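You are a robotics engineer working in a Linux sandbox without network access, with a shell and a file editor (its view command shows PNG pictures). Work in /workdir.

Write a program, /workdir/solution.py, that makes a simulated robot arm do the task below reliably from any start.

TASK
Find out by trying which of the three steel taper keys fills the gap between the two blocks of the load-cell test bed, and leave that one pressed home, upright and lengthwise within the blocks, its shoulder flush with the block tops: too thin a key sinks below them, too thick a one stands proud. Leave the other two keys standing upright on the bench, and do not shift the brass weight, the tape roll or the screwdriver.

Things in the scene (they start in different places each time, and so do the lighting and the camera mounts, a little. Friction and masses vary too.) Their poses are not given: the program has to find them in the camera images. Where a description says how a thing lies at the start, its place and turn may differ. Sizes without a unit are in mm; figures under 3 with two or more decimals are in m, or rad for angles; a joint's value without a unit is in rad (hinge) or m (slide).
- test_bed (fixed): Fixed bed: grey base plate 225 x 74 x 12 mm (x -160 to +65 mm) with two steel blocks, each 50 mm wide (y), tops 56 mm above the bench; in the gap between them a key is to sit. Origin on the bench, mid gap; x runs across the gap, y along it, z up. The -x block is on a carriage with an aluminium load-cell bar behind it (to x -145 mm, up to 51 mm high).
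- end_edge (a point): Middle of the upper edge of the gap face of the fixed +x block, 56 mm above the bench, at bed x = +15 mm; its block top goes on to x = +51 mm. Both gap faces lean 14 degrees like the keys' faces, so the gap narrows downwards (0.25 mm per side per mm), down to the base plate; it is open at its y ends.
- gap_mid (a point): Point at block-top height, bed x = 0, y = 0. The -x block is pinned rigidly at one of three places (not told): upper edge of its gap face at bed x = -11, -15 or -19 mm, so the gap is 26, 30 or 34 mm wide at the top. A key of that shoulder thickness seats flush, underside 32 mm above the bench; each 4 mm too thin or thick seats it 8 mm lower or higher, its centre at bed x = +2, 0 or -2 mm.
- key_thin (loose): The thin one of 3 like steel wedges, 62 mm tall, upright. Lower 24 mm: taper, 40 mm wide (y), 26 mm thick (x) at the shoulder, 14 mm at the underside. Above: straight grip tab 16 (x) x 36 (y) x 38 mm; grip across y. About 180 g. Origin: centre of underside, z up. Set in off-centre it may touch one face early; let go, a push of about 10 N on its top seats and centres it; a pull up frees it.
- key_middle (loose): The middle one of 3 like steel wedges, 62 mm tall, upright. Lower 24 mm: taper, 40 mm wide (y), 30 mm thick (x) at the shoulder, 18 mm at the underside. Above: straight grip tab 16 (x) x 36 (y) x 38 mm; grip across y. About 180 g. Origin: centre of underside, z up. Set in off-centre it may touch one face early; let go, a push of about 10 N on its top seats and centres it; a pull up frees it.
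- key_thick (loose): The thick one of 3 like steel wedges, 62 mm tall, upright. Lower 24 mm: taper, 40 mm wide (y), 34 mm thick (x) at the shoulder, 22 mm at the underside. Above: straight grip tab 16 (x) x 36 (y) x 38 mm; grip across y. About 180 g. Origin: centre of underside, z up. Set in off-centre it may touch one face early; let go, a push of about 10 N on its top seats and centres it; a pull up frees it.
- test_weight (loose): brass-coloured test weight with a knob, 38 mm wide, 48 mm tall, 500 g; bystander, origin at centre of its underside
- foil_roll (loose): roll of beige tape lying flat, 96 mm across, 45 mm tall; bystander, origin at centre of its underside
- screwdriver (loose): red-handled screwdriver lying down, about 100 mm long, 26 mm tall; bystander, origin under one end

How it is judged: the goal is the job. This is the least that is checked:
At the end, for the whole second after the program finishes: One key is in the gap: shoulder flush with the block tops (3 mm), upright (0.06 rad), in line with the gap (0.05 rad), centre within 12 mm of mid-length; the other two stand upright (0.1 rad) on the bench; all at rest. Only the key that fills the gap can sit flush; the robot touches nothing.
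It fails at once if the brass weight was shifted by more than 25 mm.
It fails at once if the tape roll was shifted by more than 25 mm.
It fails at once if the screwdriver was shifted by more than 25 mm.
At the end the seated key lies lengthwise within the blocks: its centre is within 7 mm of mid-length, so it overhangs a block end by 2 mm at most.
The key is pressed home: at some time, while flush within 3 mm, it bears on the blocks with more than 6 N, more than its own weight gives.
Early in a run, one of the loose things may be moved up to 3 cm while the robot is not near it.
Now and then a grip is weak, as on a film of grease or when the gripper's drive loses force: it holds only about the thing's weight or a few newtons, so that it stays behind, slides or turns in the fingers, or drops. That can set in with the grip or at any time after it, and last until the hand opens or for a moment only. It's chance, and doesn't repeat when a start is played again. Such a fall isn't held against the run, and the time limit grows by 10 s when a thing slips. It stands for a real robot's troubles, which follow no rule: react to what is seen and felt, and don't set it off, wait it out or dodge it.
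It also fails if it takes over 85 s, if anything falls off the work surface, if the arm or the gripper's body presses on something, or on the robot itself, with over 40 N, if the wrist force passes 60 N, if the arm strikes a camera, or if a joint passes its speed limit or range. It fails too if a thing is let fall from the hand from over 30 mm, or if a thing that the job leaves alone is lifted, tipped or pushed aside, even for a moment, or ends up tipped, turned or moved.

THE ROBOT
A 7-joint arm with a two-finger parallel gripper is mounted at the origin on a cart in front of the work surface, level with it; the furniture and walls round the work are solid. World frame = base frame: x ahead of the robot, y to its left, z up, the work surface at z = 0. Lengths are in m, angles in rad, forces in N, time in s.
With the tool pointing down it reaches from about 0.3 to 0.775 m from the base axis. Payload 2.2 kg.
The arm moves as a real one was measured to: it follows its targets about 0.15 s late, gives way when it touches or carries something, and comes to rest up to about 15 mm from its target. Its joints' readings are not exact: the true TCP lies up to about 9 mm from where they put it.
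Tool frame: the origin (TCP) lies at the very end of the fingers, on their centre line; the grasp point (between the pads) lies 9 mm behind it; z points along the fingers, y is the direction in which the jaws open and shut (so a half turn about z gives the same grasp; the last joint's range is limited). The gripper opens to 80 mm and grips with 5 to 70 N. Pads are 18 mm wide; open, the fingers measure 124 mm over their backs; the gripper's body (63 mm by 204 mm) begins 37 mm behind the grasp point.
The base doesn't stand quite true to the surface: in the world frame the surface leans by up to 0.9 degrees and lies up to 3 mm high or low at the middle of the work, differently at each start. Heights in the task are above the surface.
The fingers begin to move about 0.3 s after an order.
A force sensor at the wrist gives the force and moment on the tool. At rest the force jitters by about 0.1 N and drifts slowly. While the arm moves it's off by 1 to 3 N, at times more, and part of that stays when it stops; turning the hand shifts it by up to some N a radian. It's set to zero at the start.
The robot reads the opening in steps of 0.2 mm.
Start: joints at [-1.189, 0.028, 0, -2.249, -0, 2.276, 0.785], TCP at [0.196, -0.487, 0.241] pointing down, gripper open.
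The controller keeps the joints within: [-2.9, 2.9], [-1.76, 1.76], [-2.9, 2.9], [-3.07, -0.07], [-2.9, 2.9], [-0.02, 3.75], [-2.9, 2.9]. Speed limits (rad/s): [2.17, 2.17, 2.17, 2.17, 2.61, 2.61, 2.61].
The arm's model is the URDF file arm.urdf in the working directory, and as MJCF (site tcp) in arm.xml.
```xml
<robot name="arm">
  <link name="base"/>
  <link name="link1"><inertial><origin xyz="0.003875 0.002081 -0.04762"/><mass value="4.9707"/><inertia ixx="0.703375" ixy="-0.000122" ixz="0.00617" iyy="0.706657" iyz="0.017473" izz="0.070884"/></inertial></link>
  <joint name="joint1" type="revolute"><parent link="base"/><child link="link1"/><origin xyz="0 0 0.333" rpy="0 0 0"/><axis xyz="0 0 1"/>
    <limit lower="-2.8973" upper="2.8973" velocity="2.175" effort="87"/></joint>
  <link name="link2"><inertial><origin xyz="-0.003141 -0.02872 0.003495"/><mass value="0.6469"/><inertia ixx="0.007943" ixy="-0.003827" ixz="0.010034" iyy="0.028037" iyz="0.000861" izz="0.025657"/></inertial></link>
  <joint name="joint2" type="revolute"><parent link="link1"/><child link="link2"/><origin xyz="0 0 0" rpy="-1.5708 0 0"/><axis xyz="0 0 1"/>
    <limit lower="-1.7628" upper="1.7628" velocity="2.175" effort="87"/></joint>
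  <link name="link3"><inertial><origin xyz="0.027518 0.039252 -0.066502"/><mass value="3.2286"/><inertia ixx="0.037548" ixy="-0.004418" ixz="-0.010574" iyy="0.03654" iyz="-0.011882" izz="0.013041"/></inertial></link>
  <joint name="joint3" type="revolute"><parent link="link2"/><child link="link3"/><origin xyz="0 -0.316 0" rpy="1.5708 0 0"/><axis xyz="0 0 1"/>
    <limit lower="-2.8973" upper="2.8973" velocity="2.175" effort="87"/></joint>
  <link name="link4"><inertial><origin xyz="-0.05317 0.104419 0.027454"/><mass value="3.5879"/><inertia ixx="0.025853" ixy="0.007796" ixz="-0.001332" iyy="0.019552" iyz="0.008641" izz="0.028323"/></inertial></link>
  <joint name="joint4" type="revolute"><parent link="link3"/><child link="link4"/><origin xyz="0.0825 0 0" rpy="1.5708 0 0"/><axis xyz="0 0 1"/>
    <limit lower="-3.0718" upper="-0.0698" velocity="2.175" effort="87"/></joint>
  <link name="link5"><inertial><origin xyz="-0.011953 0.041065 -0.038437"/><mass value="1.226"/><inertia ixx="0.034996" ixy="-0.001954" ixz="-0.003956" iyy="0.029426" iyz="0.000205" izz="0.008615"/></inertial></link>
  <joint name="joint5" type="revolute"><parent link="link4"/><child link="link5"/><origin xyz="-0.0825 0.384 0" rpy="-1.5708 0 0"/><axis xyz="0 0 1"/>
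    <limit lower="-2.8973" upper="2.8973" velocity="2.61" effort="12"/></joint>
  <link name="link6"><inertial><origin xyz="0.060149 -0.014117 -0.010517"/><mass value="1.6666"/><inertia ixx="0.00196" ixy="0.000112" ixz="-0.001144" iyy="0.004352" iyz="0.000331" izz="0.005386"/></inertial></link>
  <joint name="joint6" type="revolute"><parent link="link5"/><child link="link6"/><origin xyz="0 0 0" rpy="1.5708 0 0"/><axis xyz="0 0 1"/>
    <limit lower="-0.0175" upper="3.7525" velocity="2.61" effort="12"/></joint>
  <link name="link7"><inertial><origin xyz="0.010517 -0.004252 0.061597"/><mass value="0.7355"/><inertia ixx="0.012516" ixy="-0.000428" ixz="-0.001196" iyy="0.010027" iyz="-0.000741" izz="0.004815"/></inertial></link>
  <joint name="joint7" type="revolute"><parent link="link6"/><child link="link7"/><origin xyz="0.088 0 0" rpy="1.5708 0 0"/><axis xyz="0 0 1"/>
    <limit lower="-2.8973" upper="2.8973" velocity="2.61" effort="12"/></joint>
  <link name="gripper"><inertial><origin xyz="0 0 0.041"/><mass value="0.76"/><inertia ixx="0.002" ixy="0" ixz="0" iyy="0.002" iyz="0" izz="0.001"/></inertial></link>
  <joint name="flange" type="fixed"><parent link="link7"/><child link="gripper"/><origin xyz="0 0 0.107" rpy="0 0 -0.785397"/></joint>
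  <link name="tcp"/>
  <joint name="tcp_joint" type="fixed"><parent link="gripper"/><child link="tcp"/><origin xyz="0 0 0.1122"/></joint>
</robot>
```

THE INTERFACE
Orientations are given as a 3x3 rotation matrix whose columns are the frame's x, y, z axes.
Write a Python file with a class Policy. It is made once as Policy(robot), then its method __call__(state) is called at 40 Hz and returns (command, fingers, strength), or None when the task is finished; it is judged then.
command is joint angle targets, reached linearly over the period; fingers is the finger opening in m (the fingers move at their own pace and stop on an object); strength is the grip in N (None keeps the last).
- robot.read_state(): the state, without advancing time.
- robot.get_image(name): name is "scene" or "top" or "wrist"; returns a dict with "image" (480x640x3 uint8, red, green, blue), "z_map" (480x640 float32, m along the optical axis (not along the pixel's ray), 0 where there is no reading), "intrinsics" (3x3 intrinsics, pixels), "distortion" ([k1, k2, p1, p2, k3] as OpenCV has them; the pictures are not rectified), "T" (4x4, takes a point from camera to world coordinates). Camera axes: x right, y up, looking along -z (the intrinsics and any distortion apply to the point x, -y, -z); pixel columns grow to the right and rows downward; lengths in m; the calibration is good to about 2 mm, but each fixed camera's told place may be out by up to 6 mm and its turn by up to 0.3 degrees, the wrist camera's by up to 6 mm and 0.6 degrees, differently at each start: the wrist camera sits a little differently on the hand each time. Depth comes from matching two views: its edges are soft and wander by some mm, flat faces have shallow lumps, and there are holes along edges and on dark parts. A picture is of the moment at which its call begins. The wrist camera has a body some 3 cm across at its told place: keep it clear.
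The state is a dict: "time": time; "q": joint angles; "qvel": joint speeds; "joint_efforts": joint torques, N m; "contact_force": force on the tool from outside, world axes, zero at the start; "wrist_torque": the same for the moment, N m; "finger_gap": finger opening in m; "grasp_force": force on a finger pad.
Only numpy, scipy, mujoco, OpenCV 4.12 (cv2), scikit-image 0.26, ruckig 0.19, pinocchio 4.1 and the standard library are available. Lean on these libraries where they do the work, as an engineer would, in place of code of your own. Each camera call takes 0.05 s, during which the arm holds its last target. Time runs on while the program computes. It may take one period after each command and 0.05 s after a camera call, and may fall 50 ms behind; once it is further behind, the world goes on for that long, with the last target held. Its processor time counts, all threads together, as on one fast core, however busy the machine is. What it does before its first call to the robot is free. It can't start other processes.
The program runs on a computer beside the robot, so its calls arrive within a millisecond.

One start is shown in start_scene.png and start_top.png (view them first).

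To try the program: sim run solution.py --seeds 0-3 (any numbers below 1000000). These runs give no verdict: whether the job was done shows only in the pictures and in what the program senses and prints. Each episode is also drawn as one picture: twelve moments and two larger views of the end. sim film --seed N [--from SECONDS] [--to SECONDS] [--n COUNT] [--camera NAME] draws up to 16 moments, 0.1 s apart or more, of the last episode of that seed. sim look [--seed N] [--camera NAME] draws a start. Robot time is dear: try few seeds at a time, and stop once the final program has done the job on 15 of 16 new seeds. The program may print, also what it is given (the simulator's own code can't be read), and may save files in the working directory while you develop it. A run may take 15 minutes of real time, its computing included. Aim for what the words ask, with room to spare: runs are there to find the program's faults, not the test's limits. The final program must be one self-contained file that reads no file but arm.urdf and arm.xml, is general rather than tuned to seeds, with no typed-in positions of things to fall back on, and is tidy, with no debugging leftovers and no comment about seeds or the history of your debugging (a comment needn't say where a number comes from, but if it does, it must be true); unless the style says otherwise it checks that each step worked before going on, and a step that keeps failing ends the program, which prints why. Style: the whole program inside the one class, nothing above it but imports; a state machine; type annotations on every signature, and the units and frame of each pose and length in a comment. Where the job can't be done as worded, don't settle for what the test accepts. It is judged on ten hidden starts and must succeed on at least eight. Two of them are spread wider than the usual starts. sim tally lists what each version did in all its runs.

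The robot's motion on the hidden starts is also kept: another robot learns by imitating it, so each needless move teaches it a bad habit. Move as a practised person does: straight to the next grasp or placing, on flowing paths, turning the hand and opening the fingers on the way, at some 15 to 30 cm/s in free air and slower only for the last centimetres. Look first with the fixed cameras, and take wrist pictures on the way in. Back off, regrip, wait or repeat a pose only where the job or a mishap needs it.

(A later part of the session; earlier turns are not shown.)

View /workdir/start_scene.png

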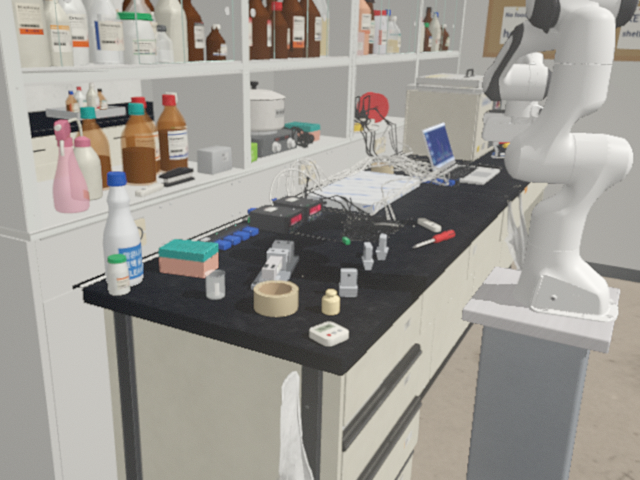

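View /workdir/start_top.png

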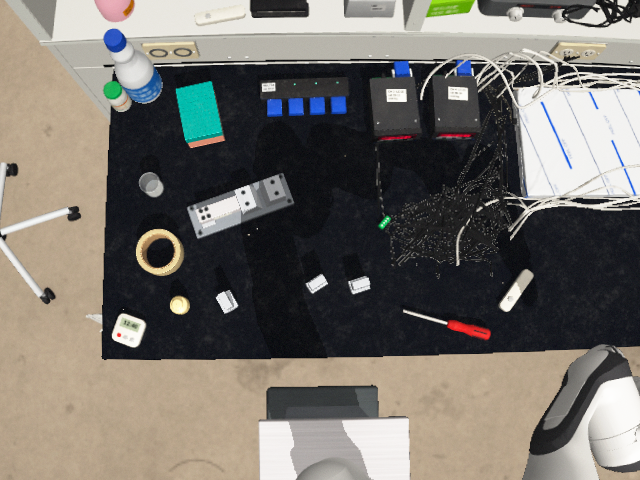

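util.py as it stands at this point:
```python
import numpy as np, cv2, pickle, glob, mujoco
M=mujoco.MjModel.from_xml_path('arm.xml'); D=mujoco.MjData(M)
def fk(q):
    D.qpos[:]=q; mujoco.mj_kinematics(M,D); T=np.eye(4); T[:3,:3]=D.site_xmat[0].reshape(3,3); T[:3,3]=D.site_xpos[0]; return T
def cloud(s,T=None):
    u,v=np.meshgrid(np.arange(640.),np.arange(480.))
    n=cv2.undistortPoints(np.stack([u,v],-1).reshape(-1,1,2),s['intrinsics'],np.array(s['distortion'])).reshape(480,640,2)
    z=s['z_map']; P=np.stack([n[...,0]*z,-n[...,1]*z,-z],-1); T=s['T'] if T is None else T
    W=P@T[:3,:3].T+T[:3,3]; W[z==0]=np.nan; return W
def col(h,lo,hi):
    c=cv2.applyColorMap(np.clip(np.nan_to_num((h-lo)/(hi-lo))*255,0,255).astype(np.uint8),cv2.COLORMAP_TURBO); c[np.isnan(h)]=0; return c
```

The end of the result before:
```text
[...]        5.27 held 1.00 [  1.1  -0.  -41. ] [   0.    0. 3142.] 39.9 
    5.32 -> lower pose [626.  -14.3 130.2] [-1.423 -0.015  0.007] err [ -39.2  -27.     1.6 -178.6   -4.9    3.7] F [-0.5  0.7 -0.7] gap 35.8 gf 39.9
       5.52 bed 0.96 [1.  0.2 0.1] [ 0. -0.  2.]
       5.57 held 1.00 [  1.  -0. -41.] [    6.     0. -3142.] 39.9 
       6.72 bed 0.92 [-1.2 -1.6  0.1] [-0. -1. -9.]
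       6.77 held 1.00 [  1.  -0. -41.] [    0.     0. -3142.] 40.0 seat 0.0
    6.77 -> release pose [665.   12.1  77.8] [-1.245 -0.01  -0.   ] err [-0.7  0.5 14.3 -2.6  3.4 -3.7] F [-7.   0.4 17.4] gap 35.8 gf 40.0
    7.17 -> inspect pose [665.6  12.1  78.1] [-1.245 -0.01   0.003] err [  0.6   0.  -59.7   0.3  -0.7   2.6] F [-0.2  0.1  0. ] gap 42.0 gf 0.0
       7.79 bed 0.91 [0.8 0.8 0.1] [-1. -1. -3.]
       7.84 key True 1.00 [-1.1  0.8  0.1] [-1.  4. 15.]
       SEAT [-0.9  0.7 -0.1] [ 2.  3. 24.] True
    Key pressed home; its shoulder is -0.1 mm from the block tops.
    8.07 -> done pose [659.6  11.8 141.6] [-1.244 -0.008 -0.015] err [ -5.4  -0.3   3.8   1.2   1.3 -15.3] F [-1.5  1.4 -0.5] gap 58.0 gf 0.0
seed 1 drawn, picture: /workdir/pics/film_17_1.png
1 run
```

View /workdir/pics/film_17_1.png

```bash
cd /workdir; cat > tl.py <<'E'
from util import *
import sys
np.set_printoptions(precision=1,suppress=True,linewidth=220)
f=sorted(glob.glob('data/r_*'+(sys.argv[4] if len(sys.argv)>4 else '')+'*'))[-1]
L,P=pickle.load(open(f,'rb')); a,b,n=float(sys.argv[1]),float(sys.argv[2]),int(sys.argv[3])
for i in range(1,len(L),n):
    t,s,p,e,se,tr,st,c=L[i]
    if a<=t<=b: print(f'{t:.3f} {s:7s}',p[:3]*1000,'v',round(np.linalg.norm(p[:3]-L[i-1][2][:3])/max(t-L[i-1][0],1e-3)*100),'e',((e-p)*1000).round(),'trim',(tr*1000).round(),'F',st['contact_force'],f"{st['finger_gap']*1000:.1f} {st['grasp_force']:.1f}",int(c))
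E
python tl.py 0 9 2
```

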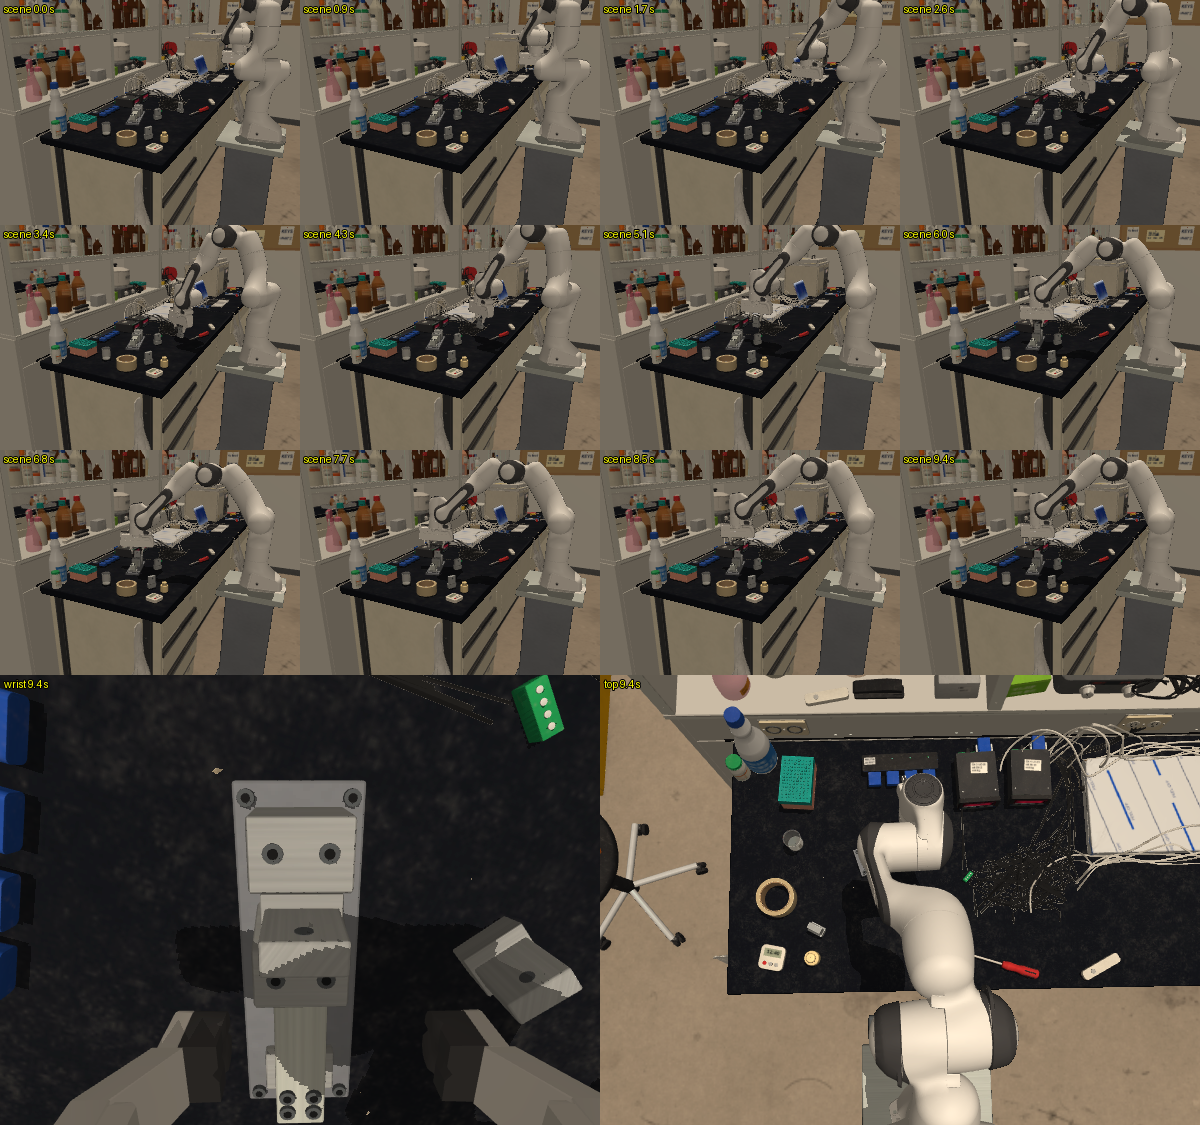

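```text
0.442 choose  [ 195.6 -487.1  239.2] v 0 e [ 0.  0. -0.  0.  0.  0.] trim [0. 0. 0. 0. 0. 0.] F [-0.  -0.1 -0. ] 80.5 0.0 0
0.492 reach   [ 195.6 -487.1  239.2] v 0 e [ 0.  0. -0.  0. -0. -0.] trim [ 0.  0. -0.  0.  0.  0.] F [-0.  -0.2 -0.2] 80.5 0.0 0
0.542 reach   [ 195.6 -487.1  239.1] v 0 e [ 0.  0.  0. -0. -0.  0.] trim [ 0.  0.  0. -0. -0.  0.] F [0.  0.4 0.2] 80.5 0.0 0
0.592 reach   [ 195.5 -487.   238.8] v 1 e [ 0.  0.  0. -1. -1.  0.] trim [ 0.  0.  0. -0. -0.  0.] F [-0.   0.1 -0.1] 80.5 0.0 0
0.642 reach   [ 195.5 -487.   238.4] v 1 e [ 1.  1.  0. -3. -2. -0.] trim [ 0.  0.  0. -1. -0.  0.] F [ 0.  -0.  -0.1] 80.5 0.0 0
0.692 reach   [ 195.5 -486.9  238.1] v 1 e [ 2.  3. -0. -7. -2.  0.] trim [ 1.  1.  0. -2. -1.  0.] F [-0.  -0.1 -0.2] 80.5 0.0 0
0.742 reach   [ 195.8 -486.4  237.5] v 2 e [  4.   5.  -1. -15.  -3.  -0.] trim [ 1.  2.  0. -4. -1. -0.] F [-0.7 -0.5 -0.2] 80.3 0.0 0
0.792 reach   [ 197.2 -484.6  236.3] v 6 e [  6.   8.  -1. -24.  -6.   0.] trim [ 3.  3. -0. -9. -3.  0.] F [-1.4 -1.1  0.7] 77.9 0.0 0
0.842 reach   [ 200.7 -480.5  233.8] v 14 e [  7.   9.  -1. -30. -12.   0.] trim [  4.   4.  -0. -15.  -5.   0.] F [-2.3 -1.5  1.2] 73.8 0.0 0
0.892 reach   [ 207.  -474.   229.9] v 22 e [  6.  10.   0. -31. -19.   1.] trim [  5.   5.  -0. -21.  -8.   0.] F [-2.1 -2.   0.7] 69.2 0.0 0
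0.942 reach   [ 216.2 -465.4  225. ] v 29 e [  3.   9.   2. -30. -23.   2.] trim [  6.   6.  -0. -27. -13.   1.] F [-1.9 -0.9  0.1] 64.3 0.0 0
0.992 reach   [ 227.4 -454.9  219.7] v 34 e [ -2.   7.   4. -26. -24.   4.] trim [  6.   8.   0. -32. -17.   1.] F [-0.4 -1.8  0.4] 60.2 0.0 0
1.042 reach   [ 239.2 -442.9  214.4] v 36 e [ -6.   5.   5. -21. -22.   5.] trim [  5.   9.   1. -36. -22.   2.] F [-0.3 -1.2  1.7] 58.7 0.0 0
1.092 reach   [ 250.  -430.   209.6] v 34 e [-10.   2.   6. -15. -19.   6.] trim [  3.   9.   3. -40. -26.   4.] F [-0.6  0.6 -0.4] 58.3 0.0 0
1.142 reach   [ 258.6 -417.1  205.8] v 31 e [-11.  -1.   6. -10. -16.   7.] trim [  2.   9.   4. -42. -29.   5.] F [-0.2  0.4 -2.2] 58.1 0.0 0
1.192 reach   [ 264.9 -404.9  203. ] v 27 e [ -9.  -3.   5.  -5. -12.   6.] trim [  1.   8.   5. -43. -32.   6.] F [ 0.1  0.5 -1.6] 58.0 0.0 0
1.242 reach   [ 269.8 -394.   201.2] v 23 e [-6. -4.  2. -2. -7.  6.] trim [ -0.   8.   5. -44. -34.   7.] F [-0.5  0.3 -0.5] 58.0 0.0 0
1.292 reach   [ 274.3 -384.2  199.8] v 21 e [-3. -4. -1.  1. -2.  5.] trim [ -1.   7.   5. -44. -34.   8.] F [-0.6 -0.1  1.6] 58.0 0.0 0
1.342 reach   [ 279.  -374.8  198.1] v 21 e [ 0. -2. -3.  2.  2.  3.] trim [ -1.   6.   5. -43. -34.   9.] F [ 0.1 -0.2  1.6] 58.0 0.0 0
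1.392 reach   [ 284.5 -365.2  195.3] v 23 e [ 3. -2. -5.  3.  4.  2.] trim [ -1.   6.   4. -43. -34.   9.] F [-0.1  0.2  0.4] 58.0 0.0 0
1.442 reach   [ 291.3 -355.   191.3] v 27 e [ 4. -1. -5.  3.  5.  2.] trim [  0.   6.   3. -42. -32.  10.] F [ 1.3  0.2 -0.6] 58.0 0.0 0
1.492 reach   [ 299.4 -343.8  186.4] v 30 e [ 4. -2. -4.  2.  6.  1.] trim [  1.   5.   2. -42. -31.  10.] F [-1.4 -0.2  0.6] 58.0 0.0 0
1.542 reach   [ 308.6 -331.9  181.3] v 32 e [ 3. -3. -3.  1.  6.  2.] trim [  2.   5.   1. -41. -30.  10.] F [-1.3 -0.1  0.5] 58.0 0.0 0
1.592 reach   [ 318.3 -319.9  176.1] v 33 e [ 1. -5. -2. -1.  6.  2.] trim [  2.   4.   1. -41. -29.  11.] F [-1.8  2.2 -1.3] 58.0 0.0 0
1.642 reach   [ 327.9 -308.4  171.2] v 31 e [-0. -6. -2. -2.  6.  2.] trim [  2.   3.   1. -42. -28.  11.] F [-1.5  2.6 -1.1] 58.0 0.0 0
1.692 reach   [ 336.8 -298.   166.5] v 28 e [-1. -5. -1. -2.  7.  3.] trim [  2.   2.   0. -42. -26.  12.] F [-0.5 -0.  -0.5] 58.0 0.0 0
1.742 reach   [ 344.8 -288.5  162. ] v 26 e [-1. -4. -1. -1.  6.  3.] trim [  2.   1.   0. -42. -25.  12.] F [-1.3  0.7 -1.1] 58.0 0.0 0
1.792 reach   [ 352.1 -279.9  157.7] v 24 e [-0. -2. -1. -0.  6.  4.] trim [  2.   0.  -0. -42. -24.  13.] F [-1.8  1.   0.7] 58.0 0.0 0
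1.842 reach   [ 358.9 -271.4  153.5] v 23 e [ 1. -0. -1.  1.  5.  4.] trim [  2.   0.  -0. -42. -23.  14.] F [-0.5  0.   2.5] 58.0 0.0 0
1.892 reach   [ 365.9 -262.4  149.3] v 25 e [ 2.  1. -1.  2.  5.  4.] trim [  2.   0.  -1. -42. -22.  15.] F [-1.4 -1.   1.5] 58.0 0.0 0
1.992 reach   [ 381.3 -241.   140.5] v 30 e [ 3.  1. -1.  3.  5.  3.] trim [  4.   1.  -1. -41. -20.  16.] F [-1.9 -1.7  0.1] 58.0 0.0 0
2.042 reach   [ 389.4 -228.6  136. ] v 31 e [ 3. -1. -1.  1.  6.  2.] trim [  4.   1.  -1. -41. -18.  16.] F [-0.2  1.5  0.1] 58.0 0.0 0
2.092 reach   [ 397.  -216.5  131.7] v 29 e [ 3. -2. -1. -2.  6.  1.] trim [  5.   0.  -1. -41. -17.  17.] F [-0.2 -0.  -0.6] 58.0 0.0 0
2.142 reach   [ 404.9 -204.7  127.8] v 29 e [ 4. -4. -1. -2.  6. -1.] trim [  5.  -0.  -1. -41. -16.  17.] F [-0.8  2.5 -0.7] 58.0 0.0 0
2.192 reach   [ 413.2 -193.6  124.1] v 28 e [ 3. -5. -1. -0.  6. -2.] trim [  6.  -1.  -1. -41. -15.  16.] F [ 0.5  2.5 -1.1] 58.0 0.0 0
2.242 reach   [ 421.6 -183.6  120.7] v 27 e [ 2. -5. -1.  3.  5. -3.] trim [  7.  -2.  -2. -41. -14.  16.] F [ 1.3  1.7 -1. ] 58.0 0.0 0
2.342 reach   [ 436.9 -167.5  113.5] v 21 e [-2. -6. -0. 12.  4. -2.] trim [  6.  -5.  -2. -37. -12.  15.] F [-0.6  1.2  0.7] 58.0 0.0 0
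2.392 reach   [ 442.9 -161.8  109.8] v 17 e [-4. -7.  1. 17.  4.  0.] trim [  5.  -6.  -2. -34. -12.  15.] F [0.8 1.8 0.8] 58.0 0.0 0
2.442 reach   [ 446.9 -158.2  106.1] v 12 e [-4. -6.  3. 18.  3.  3.] trim [  4.  -7.  -1. -30. -11.  16.] F [-0.4  0.6 -0.1] 58.0 0.0 0
2.492 reach   [ 449.2 -156.9  103. ] v 7 e [-4. -5.  5. 19.  3.  6.] trim [  4.  -8.  -1. -26. -10.  17.] F [ 0.2  1.6 -0.6] 58.0 0.0 0
2.542 reach   [ 450.1 -157.8  101. ] v 5 e [-2. -4.  6. 19.  2.  8.] trim [  3.  -9.   1. -22. -10.  18.] F [-0.7  1.3 -0.9] 58.0 0.0 0
2.592 reach   [ 450.5 -160.6  100.6] v 6 e [ 0. -1.  5. 21.  2.  7.] trim [  3.  -9.   2. -18.  -9.  20.] F [-1.   1.1 -1.1] 58.0 0.0 0
2.692 reach   [ 453.1 -168.   103.5] v 9 e [ 2.  5. -2. 23.  4. -1.] trim [ 4. -8.  2. -9. -8. 20.] F [-1.2 -1.1  0.8] 58.0 0.0 0
2.742 reach   [ 455.  -170.4  105. ] v 6 e [ 1.  7. -7. 21.  5. -5.] trim [ 4. -7.  1. -5. -7. 19.] F [-1.1 -1.2  1.5] 58.0 0.0 0
2.792 reach   [ 456.2 -171.   104.9] v 3 e [  1.   7. -11.  19.   5.  -5.] trim [ 4. -5. -0. -1. -6. 18.] F [-0.5 -0.7  2.5] 58.0 0.0 0
2.842 reach   [ 456.4 -170.   101.6] v 9 e [  1.   5. -12.  16.   5.  -4.] trim [ 4. -4. -2.  2. -5. 17.] F [-0.7 -0.7  2. ] 58.0 0.0 0
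2.892 reach   [ 456.3 -168.3   95.3] v 14 e [  2.   3. -11.  12.   4.  -1.] trim [ 5. -4. -3.  5. -4. 17.] F [-1.2  0.2  1.7] 58.0 0.0 0
2.942 reach   [ 455.9 -166.3   86.9] v 18 e [ 3.  1. -8.  9.  4.  2.] trim [ 5. -3. -4.  7. -3. 17.] F [-1.5 -0.6  1.4] 58.0 0.0 0
2.992 reach   [ 455.5 -164.6   77.4] v 19 e [ 3. -1. -4.  6.  4.  4.] trim [ 6. -3. -5.  8. -2. 18.] F [-2.   0.1 -0.2] 58.0 0.0 0
3.042 reach   [ 455.5 -163.7   67.9] v 19 e [ 4. -2. -0.  4.  3.  5.] trim [ 7. -4. -5.  9. -2. 19.] F [-1.4 -0.5 -0.8] 58.0 0.0 0
3.092 reach   [ 456.2 -163.7   59. ] v 17 e [ 3. -2.  4.  4.  2.  4.] trim [ 7. -4. -5. 10. -1. 20.] F [-1.8 -0.2 -2. ] 58.0 0.0 0
3.142 grip    [ 457.6 -164.1   51.4] v 15 e [ 2. -1.  7.  3.  1.  3.] trim [ 8. -4. -4. 10. -1. 21.] F [-1.4  0.1 -0.7] 58.0 0.0 0
3.192 grip    [ 459.5 -164.7   45.7] v 11 e [-0. -1. 10.  3.  0.  1.] trim [ 8. -4. -2. 11. -1. 21.] F [-0.6 -0.3 -2.2] 58.0 0.0 0
3.242 grip    [ 461.6 -165.5   42.4] v 7 e [-2. -0. 11.  3. -0.  1.] trim [ 7. -5. -1. 12. -1. 21.] F [-0.8  0.3 -2.1] 58.0 0.0 0
3.292 grip    [ 463.5 -166.2   41.4] v 4 e [-4.  1. 11.  3. -0. -0.] trim [ 7. -4.  0. 12. -1. 21.] F [-0.2  0.3 -1.5] 58.0 0.0 0
3.342 grip    [ 464.9 -166.9   42.1] v 3 e [-5.  1.  9.  4. -1. -3.] trim [ 6. -4.  1. 13. -1. 21.] F [-0.9 -0.4 -0.4] 58.0 0.0 0
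3.392 grip    [ 465.6 -167.3   43.1] v 2 e [-6.  2.  7.  4. -1. -5.] trim [ 4. -4.  2. 14. -2. 20.] F [-1.3 -0.2 -0.2] 58.0 0.0 0
3.442 grip    [ 466.1 -167.5   44.1] v 2 e [-7.  2.  6.  4. -1. -7.] trim [ 3. -3.  4. 15. -2. 18.] F [-0.6 -0.3  0.6] 58.0 0.0 0
3.492 grip    [ 466.4 -167.7   45.1] v 2 e [-7.  2.  4.  3. -2. -9.] trim [ 2. -3.  4. 15. -2. 17.] F [-0.6 -0.4 -0.3] 55.9 0.0 0
3.542 grip    [ 466.  -167.6   45.9] v 2 e [ -7.   2.   3.   3.  -2. -10.] trim [ 1. -3.  5. 16. -3. 15.] F [-1.  -0.2 -0.6] 51.8 0.0 0
3.592 grip    [ 465.1 -167.2   46.6] v 3 e [-6.  2.  2.  2. -2. -9.] trim [-0. -2.  6. 16. -3. 13.] F [-0.9  0.1 -0.8] 47.1 0.1 0
3.642 grip    [ 463.8 -166.7   47. ] v 3 e [-4.  1.  2.  1. -2. -9.] trim [-1. -2.  6. 17. -3. 11.] F [-0.6 -0.1 -0.9] 42.3 0.1 0
3.692 grip    [ 462.3 -166.2   47.1] v 3 e [-3.  1.  1.  1. -1. -7.] trim [-2. -2.  6. 17. -3. 10.] F [-1.6 -0.1 -0.7] 37.3 0.1 0
3.742 carry   [ 461.1 -165.8   47.2] v 2 e [-2.  0.  1.  1. -1. -6.] trim [-2. -2.  7. 17. -4.  8.] F [-0.4 -0.  -1.4] 35.8 39.9 0
3.792 carry   [ 460.4 -165.5   47.2] v 1 e [-1. -0.  1.  0. -1. -5.] trim [-2. -2.  7. 17. -4.  7.] F [-0.9  0.2 -1.7] 35.8 39.9 0
3.842 carry   [ 460.2 -165.5   47.2] v 0 e [-1. -0.  2.  0. -1. -5.] trim [-3. -2.  7. 17. -4.  6.] F [-1.1  0.1 -1.8] 35.8 39.9 0
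3.892 carry   [ 460.1 -165.5   47.2] v 0 e [-1. -0.  3.  0. -1. -5.] trim [-3. -2.  8. 17. -4.  5.] F [-0.9 -0.  -1.9] 35.8 39.9 0
3.942 carry   [ 460.3 -165.6   47.5] v 1 e [-1.  0.  5.  0. -1. -5.] trim [-3. -2.  9. 17. -4.  4.] F [-1.2 -0.1 -2.8] 35.8 39.9 0
3.992 carry   [ 460.8 -165.9   48.5] v 3 e [-1.  0.  8. -0. -1. -7.] trim [-3. -2. 10. 17. -5.  3.] F [-1.8  0.1 -2.8] 35.8 39.9 0
4.042 carry   [ 461.6 -166.3   51. ] v 6 e [ -2.   1.  11.  -1.  -1. -10.] trim [-3. -2. 11. 17. -5.  1.] F [-1.2  0.6 -3.3] 35.8 39.9 0
4.092 carry   [ 462.5 -166.7   55.7] v 11 e [ -3.   1.  13.  -1.  -1. -11.] trim [-4. -2. 12. 17. -5. -1.] F [-1.  -0.1 -3.9] 35.8 39.9 0
4.142 carry   [ 463.3 -167.2   63.1] v 16 e [ -4.   2.  13.  -1.  -1. -11.] trim [-5. -1. 13. 17. -5. -3.] F [-0.4  0.5 -2.8] 35.8 39.9 0
4.242 carry   [ 464.7 -168.2   85.1] v 23 e [-5.  3.  8. -2.  2. -8.] trim [-7. -0. 16. 16. -5. -7.] F [-0.7 -0.6 -3.3] 35.8 39.9 0
4.292 carry   [ 464.9 -168.5   98.7] v 28 e [-5.  3.  2. -1.  3. -6.] trim [-8.  0. 17. 16. -4. -8.] F [ 0.2 -0.3 -1.2] 35.8 39.9 0
4.342 carry   [ 464.7 -168.8  112.3] v 27 e [-4.  4. -4.  2.  4. -4.] trim [-9.  1. 16. 16. -4. -9.] F [ 0.3 -0.9 -0.1] 35.8 39.9 0
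4.392 carry   [ 463.5 -168.5  124.4] v 23 e [ -1.   6. -11.   7.   4.  -2.] trim [-9.  2. 15. 17. -3. -9.] F [-0.5 -0.8  1.8] 35.8 39.9 0
4.442 carry   [ 461.8 -167.3  133.9] v 18 e [  3.   7. -16.  13.   4.  -1.] trim [-9.  3. 14. 19. -2. -9.] F [-1.2 -2.   1.6] 35.8 39.9 0
4.492 carry   [ 460.6 -164.   139.6] v 12 e [  8.   8. -18.  18.   4.  -2.] trim [ -7.   5.  12.  22.  -1. -10.] F [-2.2 -1.2  1.3] 35.8 39.9 0
4.592 carry   [ 464.7 -149.4  141.6] v 17 e [ 16.   5. -16.  21.   2.  -3.] trim [ -5.   7.  10.  31.  -0. -11.] F [-1.8 -2.8 -0.1] 35.8 39.9 0
4.642 carry   [ 470.6 -138.2  140.7] v 27 e [ 18.   1. -14.  15.   1.  -3.] trim [ -4.   7.   9.  34.   0. -12.] F [-0.1 -1.  -1.2] 35.8 39.9 0
4.692 carry   [ 478.5 -126.3  139.7] v 29 e [ 18.  -3. -13.  15.   1.  -5.] trim [ -3.   6.   8.  37.   0. -13.] F [-1.3 -2.4 -3.2] 35.8 39.9 0
4.742 carry   [ 488.3 -115.   138.6] v 31 e [ 17.  -6. -11.   9.   0.  -9.] trim [ -1.   5.   6.  39.   1. -14.] F [-0.6  0.6 -1.6] 35.8 39.9 0
4.792 carry   [ 499.8 -104.7  137.7] v 31 e [ 15.  -7. -10.   4.   1. -15.] trim [ -0.   4.   5.  40.   1. -17.] F [-2.3  0.3 -0.8] 35.8 39.9 0
4.842 carry   [511.6 -95.9 136.3] v 29 e [ 13.  -7.  -9.  -1.   1. -16.] trim [  1.   3.   4.  40.   1. -20.] F [-0.4  1.6 -1.4] 35.8 39.9 0
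4.942 carry   [535.4 -81.7 132.8] v 28 e [  9.  -2.  -6.  -6.   3. -10.] trim [  3.   2.   2.  38.   2. -25.] F [-2.4 -1.6 -1.6] 35.8 39.9 0
4.992 carry   [547.5 -74.7 130.9] v 28 e [ 7.  0. -4. -6.  3. -6.] trim [  5.   2.   1.  37.   2. -26.] F [ 0.5 -0.   0.2] 35.8 39.9 0
5.042 carry   [558.6 -67.3 128.8] v 27 e [ 6.  2. -1. -2.  3. -3.] trim [  6.   2.   0.  36.   3. -27.] F [-1.9 -1.  -1.7] 35.8 39.9 0
5.092 carry   [570.1 -58.8 127.1] v 29 e [ 5.  3.  0.  1.  3. -1.] trim [  7.   2.   0.  36.   4. -27.] F [-1.4 -0.7 -1.7] 35.8 39.9 0
5.142 carry   [581.9 -48.9 126.1] v 32 e [ 4.  1.  2.  2.  4. -1.] trim [  8.   3.   1.  37.   4. -27.] F [-0.3 -1.5 -1.8] 35.8 39.9 0
5.192 carry   [594.3 -38.2 126.1] v 33 e [ 4. -1.  2.  1.  4. -2.] trim [  9.   3.   1.  37.   5. -28.] F [-0.4 -0.4 -0.8] 35.8 39.9 0
5.292 carry   [619.6 -18.5 129.2] v 32 e [ 0. -5. -1. -7.  6. -4.] trim [  9.   1.   1.  35.   8. -29.] F [-2.1 -0.8 -2.7] 35.8 39.9 0
5.342 lower   [631.9 -10.6 131.1] v 28 e [ -2.  -5.  -3. -11.   7.  -4.] trim [  9.  -0.   0.  33.   9. -30.] F [ 0.9  0.8 -0.8] 35.8 39.9 0
5.392 lower   [642.   -4.8 131.9] v 22 e [ -4.  -5.  -4. -13.   7.  -2.] trim [  8.  -1.  -0.  31.  10. -30.] F [-0.5  0.6 -2.3] 35.8 39.9 0
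5.442 lower   [650.4  -0.7 131.3] v 18 e [ -5.  -3.  -3. -17.   6.   2.] trim [  7.  -2.  -1.  27.  12. -30.] F [ 1.7  0.9 -1.2] 35.8 39.9 0
5.492 lower   [656.8   2.2 129.1] v 14 e [ -6.  -1.  -2. -20.   5.   6.] trim [  6.  -2.  -1.  24.  13. -29.] F [ 1.5  0.5 -0.7] 35.8 39.9 0
5.592 lower   [664.    6.3 120.8] v 11 e [ -6.   1.   1. -22.   2.  11.] trim [  4.  -2.  -1.  15.  13. -25.] F [ 1.8  0.8 -0.9] 35.8 39.9 0
5.642 lower   [664.5   7.8 115.3] v 11 e [ -4.   1.   2. -21.  -1.  16.] trim [  3.  -2.  -1.  10.  13. -22.] F [ 1.4  0.6 -2.4] 35.8 39.9 0
5.692 lower   [663.5   8.9 109.8] v 11 e [ -2.   1.   3. -16.  -4.  23.] trim [  2.  -2.  -0.   7.  13. -18.] F [ 0.5 -0.  -2.4] 35.8 39.9 0
5.742 lower   [661.8   9.7 104.7] v 10 e [  1.   1.   4. -10.  -7.  30.] trim [  2.  -2.   0.   5.  12. -12.] F [-0.5  1.  -2.3] 35.8 39.9 0
5.792 lower   [660.9  10.  100.4] v 8 e [ 3.  1.  4. -6. -8. 33.] trim [ 3. -2.  1.  3. 10. -6.] F [-0.6  0.5 -2.6] 35.8 39.9 0
5.842 lower   [661.5  10.   96.9] v 7 e [ 3.  1.  4. -2. -8. 30.] trim [ 3. -1.  2.  3.  8. -0.] F [-0.1  0.1 -2.1] 35.8 39.9 0
5.892 lower   [662.9   9.9  94.3] v 6 e [ 2.  1.  4.  1. -7. 24.] trim [ 4. -1.  3.  3.  7.  5.] F [-0.4  0.1 -2.7] 35.8 39.9 0
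5.942 lower   [664.4   9.9  92.5] v 4 e [ 1.  1.  3.  3. -5. 17.] trim [ 4. -1.  3.  3.  6.  9.] F [-0.3 -0.  -2.4] 35.8 39.9 0
5.992 lower   [665.7  10.   91.5] v 3 e [-0.  1.  2.  4. -3. 11.] trim [ 4. -1.  4.  4.  5. 11.] F [-0.7 -0.4 -1.9] 35.8 39.9 0
6.042 lower   [666.5  10.1  91. ] v 2 e [-1.  1.  1.  4. -3.  8.] trim [ 4. -0.  4.  5.  5. 13.] F [ 0.2 -0.3 -1.5] 35.8 39.9 0
6.092 lower   [666.7  10.3  90.6] v 1 e [-1.  1. -1.  3. -2.  6.] trim [ 4. -0.  4.  5.  4. 14.] F [ 0.2  0.1 -1.3] 35.8 39.9 0
6.142 lower   [666.7  10.5  89.9] v 2 e [-1.  1. -2.  3. -2.  6.] trim [ 3.  0.  4.  6.  4. 15.] F [ 0.2  0.2 -1.1] 35.8 39.9 0
6.192 lower   [666.4  10.8  88.5] v 3 e [-1.  1. -3.  2. -3.  7.] trim [ 3.  0.  3.  6.  3. 17.] F [ 0.1  0.6 -1.1] 35.8 39.9 0
6.242 lower   [666.   11.2  86.4] v 5 e [-0.  0. -2.  2. -3.  7.] trim [ 3.  0.  2.  7.  3. 18.] F [-0.1  0.6 -0.7] 35.8 39.9 0
6.292 lower   [665.6  11.6  83.6] v 6 e [ 0.  0. -1.  2. -3.  7.] trim [ 3.  0.  2.  7.  2. 20.] F [ 0.3 -0.  -1.4] 35.8 39.9 0
6.342 lower   [665.3  11.8  80.5] v 6 e [ 0. -0. -0.  1. -3.  6.] trim [ 3.  0.  2.  7.  1. 21.] F [-0.8  0.2 -2.1] 35.8 39.9 0
6.392 lower   [665.2  12.1  78. ] v 4 e [ 0. -0.  1.  2. -3.  4.] trim [ 3.  0.  2.  8.  1. 22.] F [-9.7 -1.5 12.2] 35.8 40.0 0
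6.442 lower   [665.2  12.1  78.1] v 0 e [ 0. -0. -1.  2. -3.  4.] trim [ 3.  0.  2.  8.  0. 22.] F [-4.1  0.6  6.5] 35.8 40.0 1
6.492 lower   [665.2  12.1  78.1] v 0 e [ 0. -0. -3.  2. -3.  4.] trim [ 3.  0.  2.  9. -1. 23.] F [-4.3  0.6  6.6] 35.8 40.0 1
6.542 lower   [665.1  12.1  78.1] v 0 e [ 1. -0. -5.  2. -3.  4.] trim [ 3.  0.  2.  9. -1. 24.] F [-3.7  0.7  7.3] 35.8 40.0 1
6.592 lower   [665.1  12.1  78. ] v 0 e [ 1. -0. -6.  3. -3.  4.] trim [ 3.  0.  2. 10. -2. 25.] F [-4.3  0.7  9.6] 35.8 40.0 1
6.642 lower   [665.1  12.1  77.9] v 0 e [ 1. -0. -8.  3. -3.  4.] trim [ 3.  0.  2. 10. -3. 26.] F [-5.1  0.6 11.8] 35.8 40.0 1
6.692 lower   [665.   12.1  77.9] v 0 e [  1.  -0. -10.   3.  -3.   4.] trim [ 3.  0.  2. 11. -3. 27.] F [-5.9  0.6 14.3] 35.8 40.0 1
6.792 release [665.   12.1  77.8] v 0 e [ 0.  0.  0.  0.  0. -0.] trim [ 3.  0.  2. 11. -3. 26.] F [-7.3  0.5 18. ] 35.8 40.0 0
6.842 release [665.   12.1  77.8] v 0 e [ 0.  0.  0.  0.  0. -0.] trim [ 3.  0.  2. 11. -3. 26.] F [-7.6  0.5 18. ] 35.8 40.0 0
6.892 release [665.2  12.1  78.2] v 0 e [-0. -0. -0.  0.  0. -1.] trim [ 3.  0.  2. 11. -3. 26.] F [-2.9  0.4  4.3] 35.8 40.0 0
6.942 release [665.2  12.1  78.2] v 0 e [-0. -0. -0.  0.  0. -1.] trim [ 3.  0.  2. 11. -3. 26.] F [-2.6  0.5  3.7] 35.8 40.0 0
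6.992 release [665.2  12.1  78.2] v 0 e [-0. -0. -0.  0.  0. -1.] trim [ 3.  0.  2. 11. -3. 26.] F [-2.7  0.5  3.7] 35.8 40.0 0
7.042 release [665.2  12.1  78.2] v 0 e [-0. -0. -0.  0.  0. -1.] trim [ 3.  0.  2. 11. -3. 26.] F [-2.7  0.4  3.8] 35.8 40.0 0
7.092 release [665.2  12.1  78.2] v 0 e [-0. -0. -0.  0.  0. -1.] trim [ 3.  0.  2. 11. -3. 26.] F [-0.2 -0.1  0.3] 36.5 0.1 0
7.142 release [665.5  12.1  78.1] v 1 e [-0. -0. -0. -0.  1. -2.] trim [ 3.  0.  2. 11. -3. 26.] F [-0.   0.1  0.2] 39.9 0.0 0
7.192 inspect [665.7  12.2  78.1] v 0 e [-1. -0. -0. -0.  1. -3.] trim [ 3.  0.  2. 11. -3. 25.] F [-0.3  0.2  0. ] 44.2 0.0 0
7.242 inspect [665.8  12.2  78.1] v 0 e [-1. -0. -0. -0.  1. -3.] trim [ 3.  0.  2. 11. -3. 24.] F [-0.  -0.1 -0. ] 49.1 0.0 0
7.292 inspect [665.8  12.2  78.1] v 0 e [-1. -0.  0. -0.  1. -3.] trim [ 2.  0.  2. 10. -3. 24.] F [-0.1 -0.1  0.1] 53.9 0.0 0
7.342 inspect [665.8  12.2  78.1] v 0 e [-1. -0.  1. -0.  1. -3.] trim [ 2.  0.  2. 10. -2. 23.] F [-0.1  0.1  0.1] 56.6 0.0 0
7.392 inspect [665.8  12.2  78.1] v 0 e [-1. -0.  4. -0.  1. -3.] trim [ 2.  0.  2. 10. -2. 22.] F [-0.1 -0.1  0.1] 57.5 0.0 0
7.442 inspect [665.8  12.2  78.3] v 1 e [-1. -0.  7. -0.  1. -4.] trim [ 2.  0.  4. 10. -2. 22.] F [-0.4  0.  -0.3] 57.8 0.0 0
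7.492 inspect [666.4  12.2  79.6] v 4 e [-1. -0. 11. -0.  2. -6.] trim [ 2.  0.  5. 10. -2. 21.] F [-0.4 -0.3 -1.1] 58.0 0.0 0
7.542 inspect [668.   12.2  83.6] v 10 e [ -3.  -0.  13.  -0.   4. -11.] trim [ 1.  0.  6. 10. -1. 19.] F [-1.4 -0.1 -1.7] 58.0 0.0 0
7.592 inspect [670.7  12.2  90.6] v 17 e [ -6.  -0.  13.  -0.   7. -21.] trim [ 0.  0.  7. 10.  0. 15.] F [-0.5 -0.2 -2.1] 58.0 0.0 0
7.642 inspect [672.9  12.1 100.2] v 20 e [ -8.  -0.  10.   0.  10. -29.] trim [-1.  0.  8. 10.  2.  9.] F [-0.8 -0.2 -0.8] 58.0 0.0 0
7.692 inspect [673.4  12.  111.2] v 23 e [ -8.   0.   6.   0.  11. -30.] trim [-2.  0. 10. 10.  4.  3.] F [ 0.1 -1.3 -0.2] 58.0 0.0 0
7.742 inspect [672.3  11.8 122.7] v 23 e [ -7.   0.   0.   0.  10. -25.] trim [-3.  0. 10. 10.  6. -2.] F [-0.3 -1.1  2.3] 58.0 0.0 0
7.842 inspect [668.2  11.4 142.7] v 20 e [ -3.   1. -12.   0.   7. -10.] trim [-5.  1.  8. 10.  9. -7.] F [-1.   1.1  3. ] 58.0 0.0 0
7.892 inspect [666.3  11.3 148.3] v 10 e [ -1.   1. -16.   0.   5.  -3.] trim [-5.  1.  7. 10. 10. -8.] F [-0.   0.2  2.2] 58.0 0.0 0
7.942 inspect [664.7  11.4 149.6] v 3 e [  0.   1. -15.  -0.   4.   1.] trim [-5.  1.  5. 10. 11. -8.] F [ 0.3 -0.3  3.1] 58.0 0.0 0
7.992 inspect [662.8  11.6 147.4] v 7 e [  2.   1. -12.  -1.   2.   5.] trim [-5.  1.  4. 10. 11. -7.] F [-0.2  0.4  2. ] 58.0 0.0 0
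8.042 inspect [660.5  11.7 143.6] v 9 e [ 5.  0. -8. -1. -0. 12.] trim [-4.  1.  3. 10. 12. -5.] F [-1.1  0.4 -0.6] 58.0 0.0 0
```

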